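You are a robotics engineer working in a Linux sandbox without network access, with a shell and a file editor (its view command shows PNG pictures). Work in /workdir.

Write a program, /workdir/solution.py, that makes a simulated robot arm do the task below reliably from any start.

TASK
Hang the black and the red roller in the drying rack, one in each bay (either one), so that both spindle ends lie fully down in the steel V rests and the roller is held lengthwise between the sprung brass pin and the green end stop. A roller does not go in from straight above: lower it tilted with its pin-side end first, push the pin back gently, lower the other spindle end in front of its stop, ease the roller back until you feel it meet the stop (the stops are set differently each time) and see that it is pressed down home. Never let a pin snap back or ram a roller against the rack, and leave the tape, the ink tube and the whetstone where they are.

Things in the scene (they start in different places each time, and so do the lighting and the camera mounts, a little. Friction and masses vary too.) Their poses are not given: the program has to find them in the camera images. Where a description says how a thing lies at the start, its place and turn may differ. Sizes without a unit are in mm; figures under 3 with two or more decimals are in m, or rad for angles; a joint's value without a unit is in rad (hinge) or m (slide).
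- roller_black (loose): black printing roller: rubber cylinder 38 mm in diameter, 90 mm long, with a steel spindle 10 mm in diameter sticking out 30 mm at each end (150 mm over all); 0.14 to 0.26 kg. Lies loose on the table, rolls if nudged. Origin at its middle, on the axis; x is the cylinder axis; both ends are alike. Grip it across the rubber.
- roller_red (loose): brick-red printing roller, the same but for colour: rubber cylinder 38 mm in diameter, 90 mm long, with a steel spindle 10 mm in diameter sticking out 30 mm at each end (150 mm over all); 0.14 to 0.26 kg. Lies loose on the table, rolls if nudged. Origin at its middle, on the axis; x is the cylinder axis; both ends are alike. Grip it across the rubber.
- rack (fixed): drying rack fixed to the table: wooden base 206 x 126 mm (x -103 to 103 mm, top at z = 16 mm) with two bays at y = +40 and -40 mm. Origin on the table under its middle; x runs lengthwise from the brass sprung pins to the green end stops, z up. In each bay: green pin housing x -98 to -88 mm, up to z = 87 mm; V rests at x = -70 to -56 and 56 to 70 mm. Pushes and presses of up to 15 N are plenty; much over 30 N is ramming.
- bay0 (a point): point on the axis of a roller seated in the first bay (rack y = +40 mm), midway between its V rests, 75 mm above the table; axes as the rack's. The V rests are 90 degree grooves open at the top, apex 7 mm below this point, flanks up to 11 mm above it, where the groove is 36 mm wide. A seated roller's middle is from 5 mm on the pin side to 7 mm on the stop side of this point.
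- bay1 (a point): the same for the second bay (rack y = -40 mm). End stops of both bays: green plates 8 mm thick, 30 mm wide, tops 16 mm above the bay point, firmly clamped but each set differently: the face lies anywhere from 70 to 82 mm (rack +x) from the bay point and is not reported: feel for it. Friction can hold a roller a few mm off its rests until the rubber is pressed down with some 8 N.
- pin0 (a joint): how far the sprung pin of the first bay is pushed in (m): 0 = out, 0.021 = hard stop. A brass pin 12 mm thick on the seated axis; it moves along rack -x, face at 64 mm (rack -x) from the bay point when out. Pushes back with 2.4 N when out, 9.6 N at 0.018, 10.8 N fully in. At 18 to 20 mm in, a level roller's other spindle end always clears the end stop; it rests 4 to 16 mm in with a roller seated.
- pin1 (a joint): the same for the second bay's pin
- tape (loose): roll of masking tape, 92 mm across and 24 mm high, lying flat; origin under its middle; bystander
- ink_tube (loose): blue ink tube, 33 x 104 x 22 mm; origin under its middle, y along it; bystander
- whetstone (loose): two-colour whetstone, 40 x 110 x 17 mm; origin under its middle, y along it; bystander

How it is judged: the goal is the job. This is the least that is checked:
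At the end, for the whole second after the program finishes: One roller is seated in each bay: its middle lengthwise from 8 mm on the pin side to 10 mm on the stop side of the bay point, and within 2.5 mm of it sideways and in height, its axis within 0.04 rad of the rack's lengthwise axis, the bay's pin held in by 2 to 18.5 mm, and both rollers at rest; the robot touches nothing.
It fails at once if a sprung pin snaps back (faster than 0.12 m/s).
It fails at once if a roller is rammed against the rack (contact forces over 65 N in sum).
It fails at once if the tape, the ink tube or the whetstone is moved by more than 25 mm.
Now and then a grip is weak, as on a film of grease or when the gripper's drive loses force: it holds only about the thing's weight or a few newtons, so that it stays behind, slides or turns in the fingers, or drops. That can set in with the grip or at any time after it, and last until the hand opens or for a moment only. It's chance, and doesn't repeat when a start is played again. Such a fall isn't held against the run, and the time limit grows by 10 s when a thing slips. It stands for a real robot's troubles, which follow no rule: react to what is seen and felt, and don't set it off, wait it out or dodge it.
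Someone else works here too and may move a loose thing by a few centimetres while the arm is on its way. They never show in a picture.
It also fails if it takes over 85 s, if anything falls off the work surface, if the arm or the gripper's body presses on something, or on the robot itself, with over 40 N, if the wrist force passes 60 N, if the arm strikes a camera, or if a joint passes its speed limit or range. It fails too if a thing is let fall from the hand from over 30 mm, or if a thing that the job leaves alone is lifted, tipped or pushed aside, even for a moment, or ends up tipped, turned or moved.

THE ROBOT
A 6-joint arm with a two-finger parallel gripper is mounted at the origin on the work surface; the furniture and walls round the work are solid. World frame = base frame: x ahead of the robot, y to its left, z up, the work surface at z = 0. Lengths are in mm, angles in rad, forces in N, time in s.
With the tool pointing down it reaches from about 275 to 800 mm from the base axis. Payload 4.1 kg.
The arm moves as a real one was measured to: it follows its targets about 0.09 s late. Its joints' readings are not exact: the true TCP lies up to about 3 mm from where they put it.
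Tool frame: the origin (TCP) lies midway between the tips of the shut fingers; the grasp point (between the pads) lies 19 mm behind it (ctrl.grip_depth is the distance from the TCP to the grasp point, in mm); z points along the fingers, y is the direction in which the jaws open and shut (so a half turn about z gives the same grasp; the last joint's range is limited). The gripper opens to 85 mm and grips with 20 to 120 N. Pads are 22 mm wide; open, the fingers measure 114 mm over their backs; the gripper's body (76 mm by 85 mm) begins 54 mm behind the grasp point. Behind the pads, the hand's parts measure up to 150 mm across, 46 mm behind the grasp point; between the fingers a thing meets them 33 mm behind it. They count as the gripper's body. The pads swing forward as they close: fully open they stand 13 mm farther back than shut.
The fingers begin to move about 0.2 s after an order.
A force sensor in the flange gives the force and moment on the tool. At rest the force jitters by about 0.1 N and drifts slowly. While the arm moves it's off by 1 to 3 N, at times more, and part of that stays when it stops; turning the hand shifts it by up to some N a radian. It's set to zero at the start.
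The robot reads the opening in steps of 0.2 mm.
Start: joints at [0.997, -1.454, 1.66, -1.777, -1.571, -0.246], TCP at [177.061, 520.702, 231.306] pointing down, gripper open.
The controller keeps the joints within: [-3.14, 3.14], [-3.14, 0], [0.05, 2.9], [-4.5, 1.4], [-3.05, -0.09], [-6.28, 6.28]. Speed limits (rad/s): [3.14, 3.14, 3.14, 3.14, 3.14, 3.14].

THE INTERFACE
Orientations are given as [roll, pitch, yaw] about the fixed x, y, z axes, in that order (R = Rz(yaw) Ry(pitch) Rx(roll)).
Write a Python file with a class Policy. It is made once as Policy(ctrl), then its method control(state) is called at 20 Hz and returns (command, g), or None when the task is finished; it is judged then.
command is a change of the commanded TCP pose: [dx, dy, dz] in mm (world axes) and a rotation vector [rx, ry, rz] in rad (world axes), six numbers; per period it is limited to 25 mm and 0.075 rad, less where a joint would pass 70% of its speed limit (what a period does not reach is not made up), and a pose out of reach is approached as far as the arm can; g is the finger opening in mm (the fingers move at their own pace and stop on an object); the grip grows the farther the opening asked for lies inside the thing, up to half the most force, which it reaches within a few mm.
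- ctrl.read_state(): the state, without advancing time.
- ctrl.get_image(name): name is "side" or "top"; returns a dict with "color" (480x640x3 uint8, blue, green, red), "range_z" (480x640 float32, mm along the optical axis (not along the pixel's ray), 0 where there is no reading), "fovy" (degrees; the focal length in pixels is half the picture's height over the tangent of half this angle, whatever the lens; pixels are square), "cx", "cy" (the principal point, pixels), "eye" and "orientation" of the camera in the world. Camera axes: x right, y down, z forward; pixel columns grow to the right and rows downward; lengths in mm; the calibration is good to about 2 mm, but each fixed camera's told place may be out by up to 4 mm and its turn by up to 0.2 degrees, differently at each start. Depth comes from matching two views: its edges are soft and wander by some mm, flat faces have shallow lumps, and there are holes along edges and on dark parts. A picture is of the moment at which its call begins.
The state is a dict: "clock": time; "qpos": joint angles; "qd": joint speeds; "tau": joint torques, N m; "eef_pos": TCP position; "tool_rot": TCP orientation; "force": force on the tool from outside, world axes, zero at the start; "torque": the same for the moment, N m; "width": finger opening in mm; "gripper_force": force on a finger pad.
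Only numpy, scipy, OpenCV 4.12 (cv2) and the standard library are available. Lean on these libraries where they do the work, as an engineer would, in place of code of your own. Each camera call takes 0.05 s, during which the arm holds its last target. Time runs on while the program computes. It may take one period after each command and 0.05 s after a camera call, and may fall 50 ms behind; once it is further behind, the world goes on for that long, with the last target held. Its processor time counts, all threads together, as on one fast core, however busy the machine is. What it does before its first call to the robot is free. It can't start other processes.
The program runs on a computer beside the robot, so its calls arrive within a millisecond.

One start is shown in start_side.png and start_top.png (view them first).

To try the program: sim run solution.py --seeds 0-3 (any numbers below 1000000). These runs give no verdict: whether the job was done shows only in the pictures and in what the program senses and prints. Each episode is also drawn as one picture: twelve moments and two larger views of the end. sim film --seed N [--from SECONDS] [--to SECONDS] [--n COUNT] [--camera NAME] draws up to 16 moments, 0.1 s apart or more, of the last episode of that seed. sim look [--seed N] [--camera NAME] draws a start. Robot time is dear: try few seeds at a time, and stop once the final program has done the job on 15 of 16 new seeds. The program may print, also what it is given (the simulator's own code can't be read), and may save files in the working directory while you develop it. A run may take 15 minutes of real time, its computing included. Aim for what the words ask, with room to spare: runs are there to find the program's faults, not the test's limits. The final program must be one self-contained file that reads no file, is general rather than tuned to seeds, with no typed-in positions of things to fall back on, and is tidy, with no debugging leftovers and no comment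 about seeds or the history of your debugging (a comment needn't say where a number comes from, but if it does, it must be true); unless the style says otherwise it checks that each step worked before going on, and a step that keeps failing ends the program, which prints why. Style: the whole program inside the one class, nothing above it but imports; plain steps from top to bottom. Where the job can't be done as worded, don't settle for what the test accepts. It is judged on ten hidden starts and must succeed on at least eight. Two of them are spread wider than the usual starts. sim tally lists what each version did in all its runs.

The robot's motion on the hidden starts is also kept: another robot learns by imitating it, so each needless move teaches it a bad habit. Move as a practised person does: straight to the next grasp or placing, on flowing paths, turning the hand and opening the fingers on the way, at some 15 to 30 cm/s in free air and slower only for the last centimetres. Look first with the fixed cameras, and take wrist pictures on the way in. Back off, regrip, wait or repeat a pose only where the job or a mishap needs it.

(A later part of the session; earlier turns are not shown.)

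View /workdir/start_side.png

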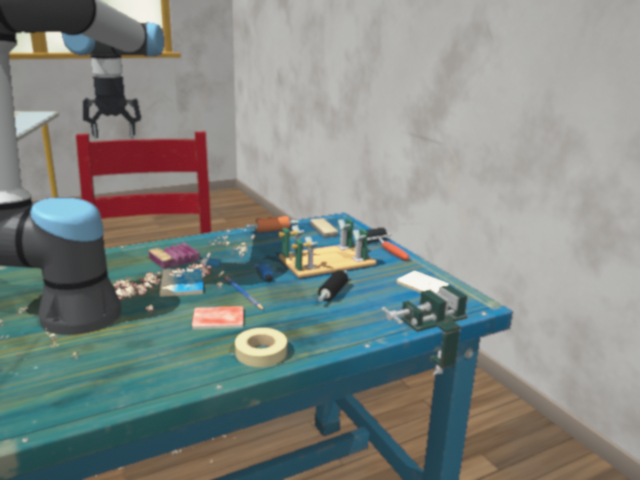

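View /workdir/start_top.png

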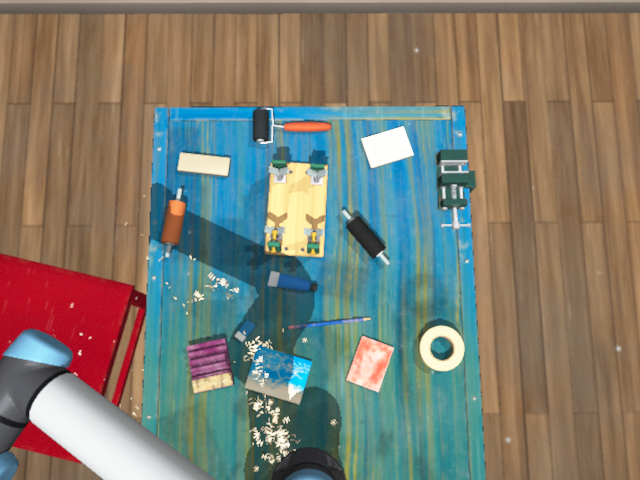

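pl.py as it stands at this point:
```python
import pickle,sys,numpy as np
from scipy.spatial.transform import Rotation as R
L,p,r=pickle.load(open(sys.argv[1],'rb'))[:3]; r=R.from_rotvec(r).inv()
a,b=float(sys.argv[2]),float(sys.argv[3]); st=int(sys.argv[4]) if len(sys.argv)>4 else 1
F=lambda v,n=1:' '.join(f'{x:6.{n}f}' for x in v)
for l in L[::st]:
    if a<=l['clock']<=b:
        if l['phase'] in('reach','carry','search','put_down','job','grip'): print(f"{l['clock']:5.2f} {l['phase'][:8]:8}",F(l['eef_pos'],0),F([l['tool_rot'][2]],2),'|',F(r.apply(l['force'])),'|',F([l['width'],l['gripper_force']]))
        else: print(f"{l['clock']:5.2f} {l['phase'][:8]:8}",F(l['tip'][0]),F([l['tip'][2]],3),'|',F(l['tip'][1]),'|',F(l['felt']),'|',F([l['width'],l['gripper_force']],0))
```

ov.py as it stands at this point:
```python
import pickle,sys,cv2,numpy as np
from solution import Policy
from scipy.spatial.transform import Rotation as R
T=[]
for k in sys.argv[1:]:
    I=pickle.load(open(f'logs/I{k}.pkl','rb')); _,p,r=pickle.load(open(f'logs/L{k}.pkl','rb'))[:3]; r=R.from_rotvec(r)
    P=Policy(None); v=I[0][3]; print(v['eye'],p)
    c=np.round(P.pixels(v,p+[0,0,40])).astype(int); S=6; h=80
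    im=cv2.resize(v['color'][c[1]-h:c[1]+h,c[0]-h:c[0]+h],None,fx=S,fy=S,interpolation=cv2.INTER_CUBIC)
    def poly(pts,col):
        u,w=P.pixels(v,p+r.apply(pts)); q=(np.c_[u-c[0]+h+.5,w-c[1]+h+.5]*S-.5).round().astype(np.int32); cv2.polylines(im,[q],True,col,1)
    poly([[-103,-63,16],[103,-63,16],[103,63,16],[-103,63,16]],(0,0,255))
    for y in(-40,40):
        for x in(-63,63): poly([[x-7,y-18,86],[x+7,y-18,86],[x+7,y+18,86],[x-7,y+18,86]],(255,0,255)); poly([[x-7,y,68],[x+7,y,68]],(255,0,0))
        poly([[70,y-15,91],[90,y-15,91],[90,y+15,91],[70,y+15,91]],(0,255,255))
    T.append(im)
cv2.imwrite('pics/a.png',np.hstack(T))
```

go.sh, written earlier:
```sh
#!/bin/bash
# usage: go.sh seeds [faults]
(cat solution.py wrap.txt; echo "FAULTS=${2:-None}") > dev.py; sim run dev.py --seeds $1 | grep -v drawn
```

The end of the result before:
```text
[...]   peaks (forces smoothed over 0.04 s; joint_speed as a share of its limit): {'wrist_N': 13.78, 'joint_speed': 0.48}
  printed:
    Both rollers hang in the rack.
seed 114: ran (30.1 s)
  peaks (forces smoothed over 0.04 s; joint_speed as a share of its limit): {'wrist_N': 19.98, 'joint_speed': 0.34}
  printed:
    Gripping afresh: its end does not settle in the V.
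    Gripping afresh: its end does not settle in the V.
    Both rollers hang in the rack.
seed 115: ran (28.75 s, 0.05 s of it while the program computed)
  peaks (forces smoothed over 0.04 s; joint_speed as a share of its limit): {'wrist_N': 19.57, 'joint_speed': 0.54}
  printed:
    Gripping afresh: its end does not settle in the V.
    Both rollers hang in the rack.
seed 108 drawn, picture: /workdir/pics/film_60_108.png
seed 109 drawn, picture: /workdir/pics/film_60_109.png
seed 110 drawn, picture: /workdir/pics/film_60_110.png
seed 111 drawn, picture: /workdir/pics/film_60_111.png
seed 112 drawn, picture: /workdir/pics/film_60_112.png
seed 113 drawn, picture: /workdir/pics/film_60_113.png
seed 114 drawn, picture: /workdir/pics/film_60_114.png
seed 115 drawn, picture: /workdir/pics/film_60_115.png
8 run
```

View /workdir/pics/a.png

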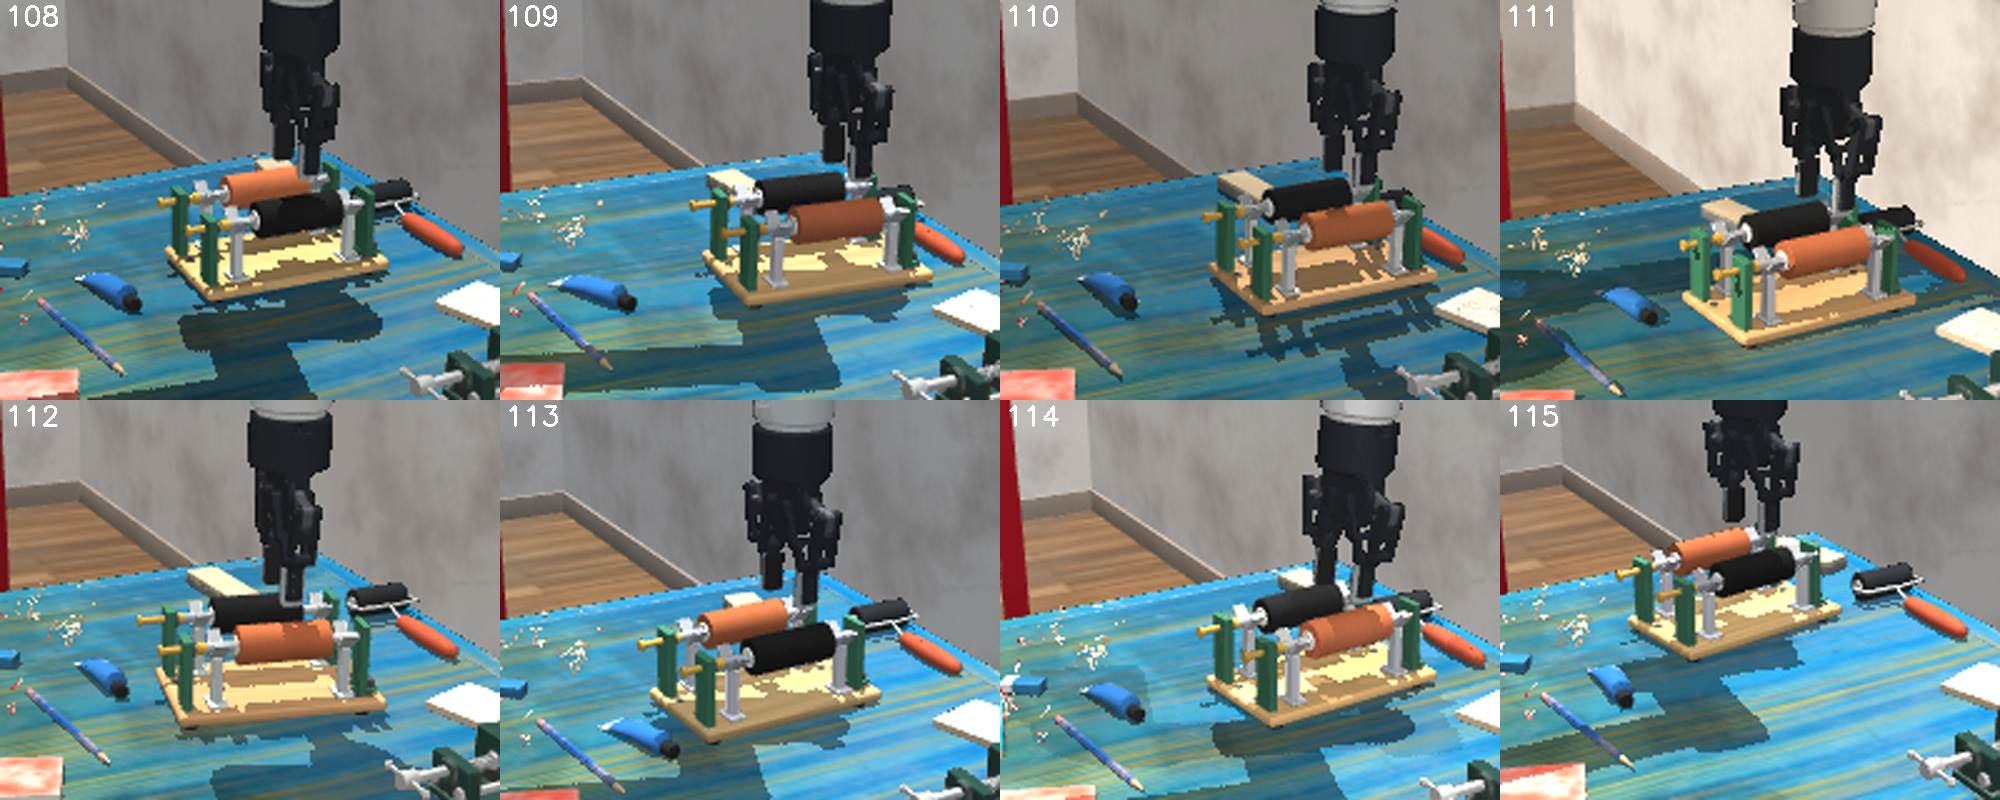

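```bash
cd /workdir && ./go.sh 114-115 None 0; ls -t logs | head -4
```

```text
seed 114: ran (29.4 s)
  peaks (forces smoothed over 0.04 s; joint_speed as a share of its limit): {'wrist_N': 22.66, 'joint_speed': 0.34}
  printed:
      side 8 0 175 64.0 [550. 239.  19.]
    Gripping afresh: its end does not settle in the V.
      t=12.4 press None touch -62.8 bed [ 0. -0.] tip [-81.3   1.1   1.8] tilt -0.081 felt [-1.8  0.6 14.7] pin 18.5 yaw -0.0029 stop [[-81.3, -0.4], [-81.1, -6.6]]
      side 0 0 430 64.0 [ 452. -187.   19.]
    Gripping afresh: its end does not settle in the V.
      t=27.1 press None touch -57.4 bed [-0.1  0. ] tip [-74.2   1.    1.9] tilt -0.116 felt [-2.3  1.9 14.6] pin 16.8 yaw 0.0046 stop [[-74.5, 1.5], [-74.1, -5.9]]
    Both rollers hang in the rack.
    log 582_-15 yaw 0.09
seed 115: ran (28.8 s)
  peaks (forces smoothed over 0.04 s; joint_speed as a share of its limit): {'wrist_N': 19.32, 'joint_speed': 0.54}
  printed:
      side 1 0 101 64.0 [431. 257.  19.]
    Gripping afresh: its end does not settle in the V.
      t=13.8 press None touch -58.0 bed [-0. -0.] tip [-81.4  -1.    2.6] tilt -0.134 felt [-2.8 -0.5 14.9] pin 23.4 yaw -0.0008 stop [[-81.5, 0.1], [-81.3, -5.8]]
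      side 0 0 385 64.0 [ 382. -194.   19.]
      t=26.6 press None touch -60.0 bed [-1.8 -0.3] tip [-77.1  -2.1   1.5] tilt -0.015 felt [-2.8  0.2 14.8] pin 17.1 yaw 0.0077 stop [[-77.1, -0.6], [-76.9, -6.2]]
    Both rollers hang in the rack.
    log 567_114 yaw 0.13
2 run
I582_-15.pkl
L582_-15.pkl
I567_114.pkl
L567_114.pkl
```

```bash
cd /workdir && python3 pl.py logs/L582_-15.pkl 5 8.2 | cut -c1-125; python3 pl.py logs/L567_114.pkl 5.3 8.6 | cut -c1-125; python3 ov.py 582_-15 567_114
```

View /workdir/pics/a.png

```text
 5.00 carry       598     39    121   0.09 |   -1.6   -2.3   -1.6 |   36.7   43.8
 5.05 carry       600     33    116   0.09 |   -2.1   -2.7   -1.3 |   36.7   43.8
 5.10 carry       600     30    111   0.09 |   -2.5   -2.5   -1.7 |   36.7   43.8
 5.15 carry       601     28    107   0.09 |   -2.0   -2.5   -2.3 |   36.7   43.8
 5.20 carry       601     27    104   0.09 |   -1.9   -1.9   -2.3 |   36.7   43.8
 5.25 settle    -53.0    0.0   15.0  0.300 |  -53.2    0.1   17.0 |    0.0    0.0    0.0    0.0    0.0 |     37     44
 5.30 tare      -53.0    0.0   15.0  0.300 |  -53.2    0.0   15.5 |    0.0    0.0    0.0    0.0    0.0 |     37     44
 5.35 tare      -53.0    0.0   15.0  0.300 |  -53.2    0.0   14.9 |    0.0    0.0    0.0    0.0    0.0 |     37     44
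 5.40 tare      -53.0    0.0   15.0  0.300 |  -53.2    0.0   14.8 |    0.0    0.0    0.0    0.0    0.0 |     37     44
 5.45 find_pin  -53.6    0.0   13.5  0.300 |  -53.1    0.0   14.8 |    0.2   -0.1    0.1    0.0    0.0 |     37     44
 5.50 find_pin  -54.2    0.0   12.0  0.300 |  -53.1   -0.0   14.8 |   -0.2    0.0    0.4    0.2    0.0 |     37     44
 5.55 find_pin  -54.8    0.0   10.5  0.300 |  -53.4   -0.0   14.0 |    0.4   -0.1    0.3    0.1    0.0 |     37     44
 5.60 find_pin  -55.4    0.0    9.0  0.300 |  -53.9    0.0   12.7 |   -0.1   -0.0    0.4   -0.0   -0.0 |     37     44
 5.65 find_pin  -56.0    0.0    7.5  0.300 |  -54.6    0.0   11.2 |    0.2   -0.8    0.2   -0.0   -0.0 |     37     44
 5.70 find_pin  -56.6    0.0    6.0  0.300 |  -55.1    0.0    9.7 |    0.6   -0.5    0.0   -0.0   -0.0 |     37     44
 5.75 find_pin  -57.2    0.0    4.5  0.300 |  -55.8    0.0    8.2 |    1.0   -0.8   -0.0   -0.0    0.1 |     37     44
 5.80 find_pin  -57.8    0.0    4.0  0.300 |  -56.4    0.0    6.7 |    0.8   -0.9    0.5   -0.1   -0.1 |     37     44
 5.85 find_pin  -58.8    0.0    4.0  0.300 |  -57.0    0.0    5.3 |    0.7   -0.5   -0.3   -0.1   -0.0 |     37     44
 5.90 find_pin  -59.8    0.0    4.0  0.300 |  -57.6    0.0    4.3 |    0.9   -1.2   -0.0   -0.0    0.0 |     37     44
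 5.95 find_pin  -60.8    0.0    4.0  0.300 |  -58.4    0.0    3.9 |    0.6   -1.0    0.3   -0.0    0.1 |     37     44
 6.00 find_pin  -61.8    0.0    4.0  0.300 |  -59.4    0.0    3.8 |    0.5   -1.1    0.1   -0.1    0.0 |     37     44
 6.05 find_pin  -62.8    0.0    4.0  0.300 |  -60.3    0.0    3.8 |    0.5   -1.0    0.1    0.0    0.1 |     37     44
 6.10 find_pin  -63.8    0.0    4.0  0.300 |  -61.3    0.0    3.9 |   -0.1   -0.8    0.2    0.1   -0.0 |     37     44
 6.15 find_pin  -64.8    0.0    4.0  0.300 |  -62.3    0.0    3.9 |    0.3   -0.8   -0.3    0.0   -0.0 |     37     44
 6.20 find_pin  -64.7    0.0    4.0  0.300 |  -63.2    0.0    4.0 |    2.8   -0.4    0.1    2.9    0.0 |     37     44
 6.25 find_pin  -64.7    0.0    4.0  0.300 |  -64.0   -0.0    4.0 |    2.9   -0.6   -0.0    2.9    0.0 |     37     44
 6.30 find_pin  -64.7    0.0    4.0  0.300 |  -64.4   -0.0    4.1 |    3.3   -0.6    0.1    3.2    0.1 |     37     44
 6.35 bed_tip   -63.4    0.0    3.3  0.300 |  -64.5   -0.0    4.1 |    3.5   -0.5   -0.0    3.2    0.0 |     37     44
 6.40 bed_tip   -62.1    0.0    2.7  0.300 |  -64.4    0.0    4.0 |    2.6   -0.5    0.4    2.6    0.1 |     37     44
 6.45 bed_tip   -60.8    0.0    2.0  0.300 |  -63.7    0.0    3.7 |    0.2   -0.3   -0.2    0.0   -0.1 |     37     43
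 6.50 bed_tip   -60.3    0.0    1.4  0.300 |  -62.8    0.0    3.0 |   -0.0   -0.5   -0.4   -0.0    0.0 |     37     43
 6.55 bed_tip   -60.3    0.0    0.7  0.300 |  -61.7    0.0    2.3 |    0.3   -1.2   -0.2    0.2   -0.0 |     37     43
 6.60 bed_tip   -60.3    0.0    0.1  0.300 |  -60.8    0.0    1.6 |    0.1   -1.6    0.0    0.2    0.0 |     37     43
 6.65 bed_tip   -60.3    0.0   -0.6  0.300 |  -60.5    0.0    0.9 |   -0.0   -1.0   -0.4    0.1    0.0 |     37     43
 6.70 bed_tip   -60.3    0.0   -1.2  0.300 |  -60.4    0.0    0.3 |   -0.4   -0.8    0.1    0.1    0.1 |     37     43
 6.75 bed_tip   -60.3    0.0   -1.9  0.300 |  -60.4    0.0   -0.3 |    0.2   -0.7    0.1    0.2    0.3 |     37     43
 6.80 bed_tip   -60.3    0.0   -2.5  0.300 |  -60.4    0.0   -1.0 |   -0.1   -0.4    0.1    0.3    0.3 |     37     43
 6.85 bed_tip   -60.3    0.0   -3.2  0.300 |  -60.4    0.1   -1.6 |   -0.4   -0.6    0.1    0.3    0.3 |     37     42
 6.90 bed_tip   -60.3    0.0   -3.8  0.300 |  -60.4    0.1   -2.3 |   -0.1   -0.3    0.6    0.3    0.3 |     37     42
 6.95 bed_tip   -60.3    0.0   -4.5  0.300 |  -60.4    0.1   -2.9 |   -0.0   -1.0    0.3    0.3    0.3 |     37     42
 7.00 bed_tip   -60.3    0.0   -5.1  0.300 |  -60.4    0.1   -3.6 |    0.1   -1.0    0.1    0.3    0.3 |     37     42
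 7.05 regrip    -60.3    0.0   -5.1  0.288 |  -60.4    0.1   -4.2 |    0.4   -0.7   -0.1    0.3    0.3 |     37     41
 7.10 regrip    -60.3    0.0   -5.1  0.276 |  -60.5    0.1   -4.8 |   -0.4   -0.8    0.3    0.0    0.2 |     37     41
 7.15 regrip    -60.3    0.0   -5.1  0.264 |  -60.5    0.1   -5.2 |   -1.0   -0.2    2.9   -0.2    0.6 |     37     41
 7.20 release   -60.3    0.0   -5.1  0.264 |  -60.4    0.1   -5.1 |   -1.0    0.6    5.1   -0.1    1.1 |     37     42
 7.25 release   -60.3    0.0   -5.1  0.264 |  -60.2    0.1   -5.0 |   -0.7    0.8    4.9    0.1    1.4 |     37     42
 7.30 release   -60.3    0.0   -5.1  0.264 |  -60.1    0.1   -4.9 |   -0.8    1.2    5.0    0.2    1.3 |     37     43
 7.35 release   -60.3    0.0   -5.1  0.264 |  -60.0    0.1   -4.9 |   -0.3    1.1    4.7    0.5    1.1 |     37     43
 7.40 release   -60.3    0.0   -5.1  0.264 |  -60.1    0.1   -4.9 |   -0.4    1.0    4.8    0.8    1.2 |     37     43
 7.45 release   -60.3    0.0   -5.1  0.264 |  -60.2    0.1   -5.0 |    0.6   -0.5    1.0    0.6   -0.0 |     42      0
 7.50 regrip    -61.0    0.0   -4.5  0.242 |  -60.3    0.0   -5.1 |    0.1   -0.7    1.3    0.6    0.0 |     50      0
 7.55 regrip    -61.8    0.0   -3.9  0.219 |  -60.4    0.1   -5.1 |   -0.4   -0.2    1.6    0.4   -0.0 |     54      0
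 7.60 regrip    -62.5    0.0   -3.3  0.197 |  -61.0    0.1   -4.9 |   -0.1   -0.3    1.4    0.6    0.0 |     54      0
 7.65 regrip    -63.3    0.0   -2.7  0.174 |  -61.6    0.0   -4.4 |   -0.2   -0.5    1.1    0.9   -0.0 |     54      0
 7.70 regrip    -64.0    0.0   -2.1  0.152 |  -62.2    0.0   -3.7 |   -0.1   -1.0    1.6    1.1    0.1 |     54      0
 7.75 regrip    -64.8    0.0   -1.4  0.130 |  -62.9    0.0   -3.1 |    0.5   -0.2    1.7    1.1   -0.0 |     54      0
 7.80 regrip    -65.5    0.0   -0.8  0.107 |  -63.6   -0.0   -2.4 |    1.0   -0.6    1.3    1.2    0.1 |     54      0
 7.85 regrip    -66.3    0.0   -0.2  0.085 |  -64.3   -0.0   -1.8 |    1.1   -1.1    0.8    1.4    0.1 |     54      0
 7.90 regrip    -67.0    0.0    0.4  0.062 |  -65.1   -0.0   -1.2 |    0.7   -1.1    1.0    1.5    0.0 |     54      0
 7.95 regrip    -67.8   -0.0    1.0  0.040 |  -65.8   -0.0   -0.6 |    0.7   -0.6    0.8    1.8    0.0 |     54      0
 8.00 settle    -67.8   -0.0    1.0  0.040 |  -66.6   -0.0    0.0 |    0.4   -0.8    1.0    1.9   -0.0 |     54      0
 8.05 settle    -67.8   -0.0    1.0  0.040 |  -67.2   -0.0    0.6 |    1.4   -0.9    1.1    2.2   -0.0 |     54      0
 8.10 settle    -67.8   -0.0    1.0  0.040 |  -67.4   -0.0    0.9 |    2.0   -0.4    1.5    2.1   -0.0 |     54      0
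 8.15 tare      -67.8   -0.0    1.0  0.040 |  -67.6   -0.0    0.9 |    0.9   -0.5    1.0    2.0    0.0 |     54      0
 8.20 tare      -67.8   -0.0    1.0  0.040 |  -67.7   -0.0    0.9 |    0.9   -0.4    1.5    2.0    0.0 |     54      0
 5.30 tare      -53.0    0.0   15.0  0.300 |  -53.3    0.0   15.6 |    0.0    0.0    0.0    0.0    0.0 |     36     60
 5.35 tare      -53.0    0.0   15.0  0.300 |  -53.2   -0.0   14.9 |    0.0    0.0    0.0    0.0    0.0 |     36     60
 5.40 tare      -53.0    0.0   15.0  0.300 |  -53.2    0.0   14.8 |    0.0    0.0    0.0    0.0    0.0 |     36     60
 5.45 find_pin  -53.6    0.0   13.5  0.300 |  -53.1    0.0   14.8 |    0.1   -0.0    0.4    0.0    0.0 |     36     60
 5.50 find_pin  -54.2    0.0   12.0  0.300 |  -53.1    0.0   14.8 |    0.2   -0.0    0.6    0.2    0.0 |     36     60
 5.55 find_pin  -54.8    0.0   10.5  0.300 |  -53.4   -0.0   14.0 |   -0.1   -0.2    0.5    0.2    0.0 |     36     60
 5.60 find_pin  -55.4    0.0    9.0  0.300 |  -53.9    0.0   12.7 |   -0.6   -0.4    0.2    0.0   -0.0 |     36     60
 5.65 find_pin  -56.0    0.0    7.5  0.300 |  -54.6    0.0   11.2 |   -0.0   -0.2    0.4   -0.0    0.1 |     36     60
 5.70 find_pin  -56.6    0.0    6.0  0.300 |  -55.2    0.0    9.7 |   -0.4    0.0    0.5    0.0   -0.0 |     36     60
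 5.75 find_pin  -57.2    0.0    4.5  0.300 |  -55.8    0.0    8.2 |    0.1   -0.4    0.2    0.0   -0.0 |     36     60
 5.80 find_pin  -57.8    0.0    4.0  0.300 |  -56.4    0.0    6.7 |   -0.5   -0.4   -0.3   -0.0   -0.1 |     36     60
 5.85 find_pin  -58.8    0.0    4.0  0.300 |  -57.0    0.0    5.3 |   -0.4   -0.5   -0.6   -0.1    0.0 |     36     60
 5.90 find_pin  -59.0   -0.0    4.5  0.300 |  -57.5   -0.0    4.5 |    2.5   -0.5    2.2    2.9   -0.0 |     36     60
 5.95 find_pin  -59.0   -0.0    4.5  0.300 |  -58.0   -0.0    4.2 |    2.1   -0.4    2.4    2.9    0.0 |     36     60
 6.00 find_pin  -59.0   -0.0    4.5  0.300 |  -58.5   -0.0    4.4 |    2.1   -0.3    2.8    3.1   -0.0 |     36     60
 6.05 bed_tip   -59.0   -0.0    4.1  0.300 |  -58.6   -0.0    4.6 |    2.8   -0.4    2.2    3.2    0.0 |     36     60
 6.10 bed_tip   -59.0   -0.0    3.8  0.300 |  -58.7   -0.0    4.6 |    2.8   -0.4    2.4    3.3    0.0 |     36     60
 6.15 bed_tip   -59.0   -0.0    3.5  0.300 |  -58.7   -0.0    4.4 |    3.2   -0.4    2.7    3.2    0.1 |     36     60
 6.20 bed_tip   -59.0   -0.0    3.3  0.300 |  -58.6   -0.0    4.1 |    3.1   -0.2    3.2    3.3    0.0 |     36     60
 6.25 find_pin  -58.2   -0.0    4.5  0.300 |  -58.6   -0.0    3.9 |    2.9   -0.5    3.8    3.3    0.0 |     36     60
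 6.30 find_pin  -57.5   -0.0    5.8  0.300 |  -58.6   -0.0    3.8 |    2.6   -0.9    3.8    2.8    0.1 |     36     60
 6.35 find_pin  -56.7   -0.0    7.0  0.300 |  -58.3    0.0    4.2 |    2.5   -0.6    2.3    2.6    0.1 |     36     60
 6.40 find_pin  -56.0   -0.0    8.3  0.300 |  -57.7    0.0    5.2 |    2.3   -0.2    0.3    2.3    0.3 |     36     60
 6.45 settle    -56.0   -0.0    8.3  0.300 |  -57.2    0.0    6.2 |   -0.3   -0.5    0.3   -0.1   -0.1 |     36     60
 6.50 settle    -56.0   -0.0    8.3  0.300 |  -56.5    0.0    7.3 |   -0.6   -0.6    0.7    0.2    0.0 |     36     60
 6.55 find_pin  -57.0   -0.0    8.3  0.300 |  -56.1   -0.0    8.0 |    0.0   -0.5    0.8    0.1   -0.0 |     36     60
 6.60 find_pin  -58.0   -0.0    8.3  0.300 |  -56.1    0.0    8.1 |    0.4   -0.7    0.6    0.3    0.0 |     36     60
 6.65 find_pin  -59.0   -0.0    8.3  0.300 |  -56.6   -0.1    8.1 |    0.3   -0.3    0.6    0.1   -0.0 |     36     60
 6.70 find_pin  -60.0   -0.0    8.3  0.300 |  -57.5   -0.0    8.1 |   -0.3    0.2   -0.2   -0.0   -0.1 |     36     60
 6.75 find_pin  -59.9   -0.0    8.1  0.300 |  -58.4   -0.0    8.1 |    2.9    0.5    0.2    2.9    0.1 |     36     60
 6.80 find_pin  -59.9   -0.0    8.1  0.300 |  -59.2   -0.0    8.3 |    2.5    0.2    0.4    2.9    0.0 |     36     60
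 6.85 find_pin  -59.9   -0.0    8.1  0.300 |  -59.6    0.0    8.2 |    2.9    0.2    0.1    3.1   -0.0 |     36     60
 6.90 bed_tip   -58.6   -0.0    7.5  0.300 |  -59.7   -0.0    8.2 |    3.1    0.1    0.3    3.2    0.0 |     36     60
 6.95 bed_tip   -57.3   -0.0    6.8  0.300 |  -59.6   -0.0    8.2 |    2.3    0.3    0.4    2.5   -0.0 |     36     60
 7.00 bed_tip   -56.0   -0.0    6.3  0.300 |  -59.0    0.0    7.9 |    2.2   -0.2    1.0    2.4    0.2 |     36     60
 7.05 bed_tip   -55.5   -0.0    5.6  0.300 |  -57.9    0.0    7.3 |   -0.3    0.2    0.2   -0.1    0.0 |     36     60
 7.10 bed_tip   -55.5   -0.0    5.0  0.300 |  -56.9    0.0    6.6 |   -0.2    0.2    0.1    0.1    0.0 |     36     60
 7.15 bed_tip   -55.5   -0.0    4.3  0.300 |  -56.1   -0.0    5.9 |   -0.2   -0.1    0.5    0.1    0.1 |     36     60
 7.20 bed_tip   -55.5   -0.0    3.7  0.300 |  -55.7   -0.0    5.2 |   -0.4    0.0    0.7    0.1   -0.0 |     36     60
 7.25 bed_tip   -55.5   -0.0    3.1  0.300 |  -55.7    0.0    4.6 |   -0.2   -0.6    0.6    0.0   -0.1 |     36     60
 7.30 bed_tip   -55.5   -0.0    2.4  0.300 |  -55.6    0.0    3.9 |   -0.6   -0.5    0.4    0.0    0.0 |     36     60
 7.35 bed_tip   -55.5   -0.0    1.8  0.300 |  -55.6    0.0    3.3 |   -0.7   -0.2   -0.1   -0.0   -0.0 |     36     60
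 7.40 bed_tip   -55.5   -0.0    1.2  0.300 |  -55.6    0.0    2.7 |   -0.4    0.2    0.7   -0.0    0.0 |     36     60
 7.45 bed_tip   -55.5   -0.0    0.6  0.300 |  -55.6    0.0    2.0 |   -0.3   -0.1    1.1    0.0   -0.1 |     36     60
 7.50 bed_tip   -55.5   -0.0    0.3  0.300 |  -55.6    0.0    1.5 |    0.3   -0.7    2.0    0.4   -0.3 |     36     60
 7.55 bed_tip   -55.5   -0.0    0.0  0.300 |  -55.5   -0.0    0.9 |    0.7   -0.5    3.0    0.6   -0.5 |     36     60
 7.60 bed_tip   -55.5   -0.1   -0.1  0.300 |  -55.5   -0.1    0.5 |    1.0   -0.7    4.0    0.7   -0.5 |     36     60
 7.65 bed_tip   -55.5   -0.1   -0.1  0.300 |  -55.4   -0.1    0.3 |    0.7   -0.6    4.2    0.8   -0.7 |     36     60
 7.70 bed_tip   -55.5   -0.1   -0.1  0.300 |  -55.4   -0.1    0.1 |    0.8   -0.3    4.3    0.8   -0.7 |     36     60
 7.75 bed_tip   -55.5   -0.2   -0.2  0.300 |  -55.4   -0.2    0.1 |    0.6   -0.6    4.3    0.7   -0.8 |     36     60
 7.80 bed_tip   -55.5   -0.2   -0.2  0.300 |  -55.4   -0.2    0.0 |    0.5   -0.2    4.2    0.7   -0.7 |     36     60
 7.85 bed_tip   -55.5   -0.3   -0.3  0.300 |  -55.4   -0.3   -0.0 |    0.5   -0.6    4.2    0.6   -0.6 |     36     60
 7.90 bed_tip   -55.5   -0.3   -0.3  0.300 |  -55.4   -0.3   -0.0 |    0.3   -0.5    4.2    0.6   -0.8 |     36     60
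 7.95 bed_tip   -55.5   -0.4   -0.4  0.300 |  -55.4   -0.3   -0.1 |    0.7   -0.4    4.2    0.6   -0.6 |     36     60
 8.00 bed_tip   -55.5   -0.4   -0.4  0.300 |  -55.4   -0.4   -0.1 |    0.7   -0.4    4.3    0.6   -0.7 |     36     60
 8.05 regrip    -55.5   -0.4   -0.4  0.288 |  -55.4   -0.4   -0.2 |    0.6   -0.7    4.0    0.7   -0.6 |     36     60
 8.10 regrip    -55.5   -0.4   -0.4  0.276 |  -55.5   -0.5   -0.3 |    0.6   -1.0    4.5    1.0   -0.8 |     36     60
 8.15 regrip    -55.5   -0.4   -0.4  0.264 |  -55.5   -0.5   -0.2 |    1.0   -1.2    4.1    0.9   -0.7 |     36     60
 8.20 regrip    -55.5   -0.4   -0.4  0.252 |  -55.5   -0.5   -0.3 |    0.5   -0.9    3.5    0.8   -0.6 |     36     60
 8.25 regrip    -55.5   -0.4   -0.4  0.240 |  -55.4   -0.5   -0.2 |    0.7   -1.2    3.4    0.9   -0.5 |     36     60
 8.30 regrip    -55.5   -0.4   -0.4  0.228 |  -55.4   -0.5   -0.2 |    1.0   -1.3    4.0    1.0   -0.5 |     36     60
 8.35 regrip    -55.5   -0.4   -0.4  0.216 |  -55.4   -0.5   -0.3 |    0.7   -0.8    3.3    1.0   -0.5 |     36     60
 8.40 regrip    -55.5   -0.4   -0.4  0.204 |  -55.4   -0.5   -0.2 |    0.1   -0.9    4.2    1.1   -0.6 |     36     60
 8.45 regrip    -55.5   -0.4   -0.4  0.192 |  -55.4   -0.5   -0.3 |    1.5   -0.9    3.5    1.4   -0.6 |     36     60
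 8.50 regrip    -55.5   -0.4   -0.4  0.180 |  -55.4   -0.5   -0.3 |    0.7   -1.2    3.7    1.5   -0.6 |     36     60
 8.55 regrip    -55.5   -0.4   -0.4  0.168 |  -55.3   -0.5   -0.3 |    0.8   -1.2    3.1    1.7   -0.7 |     36     60
 8.60 release   -55.5   -0.4   -0.4  0.168 |  -55.3   -0.5   -0.2 |   -2.6   -2.5    9.1   -0.4   -1.4 |     36     61
[ 253.25674965  -17.06478199 1375.01365346] [582.466855   -15.09339826   0.        ]
[ 250.835098    -18.48844643 1374.03811321] [567.43810038 113.97727281   0.        ]
```

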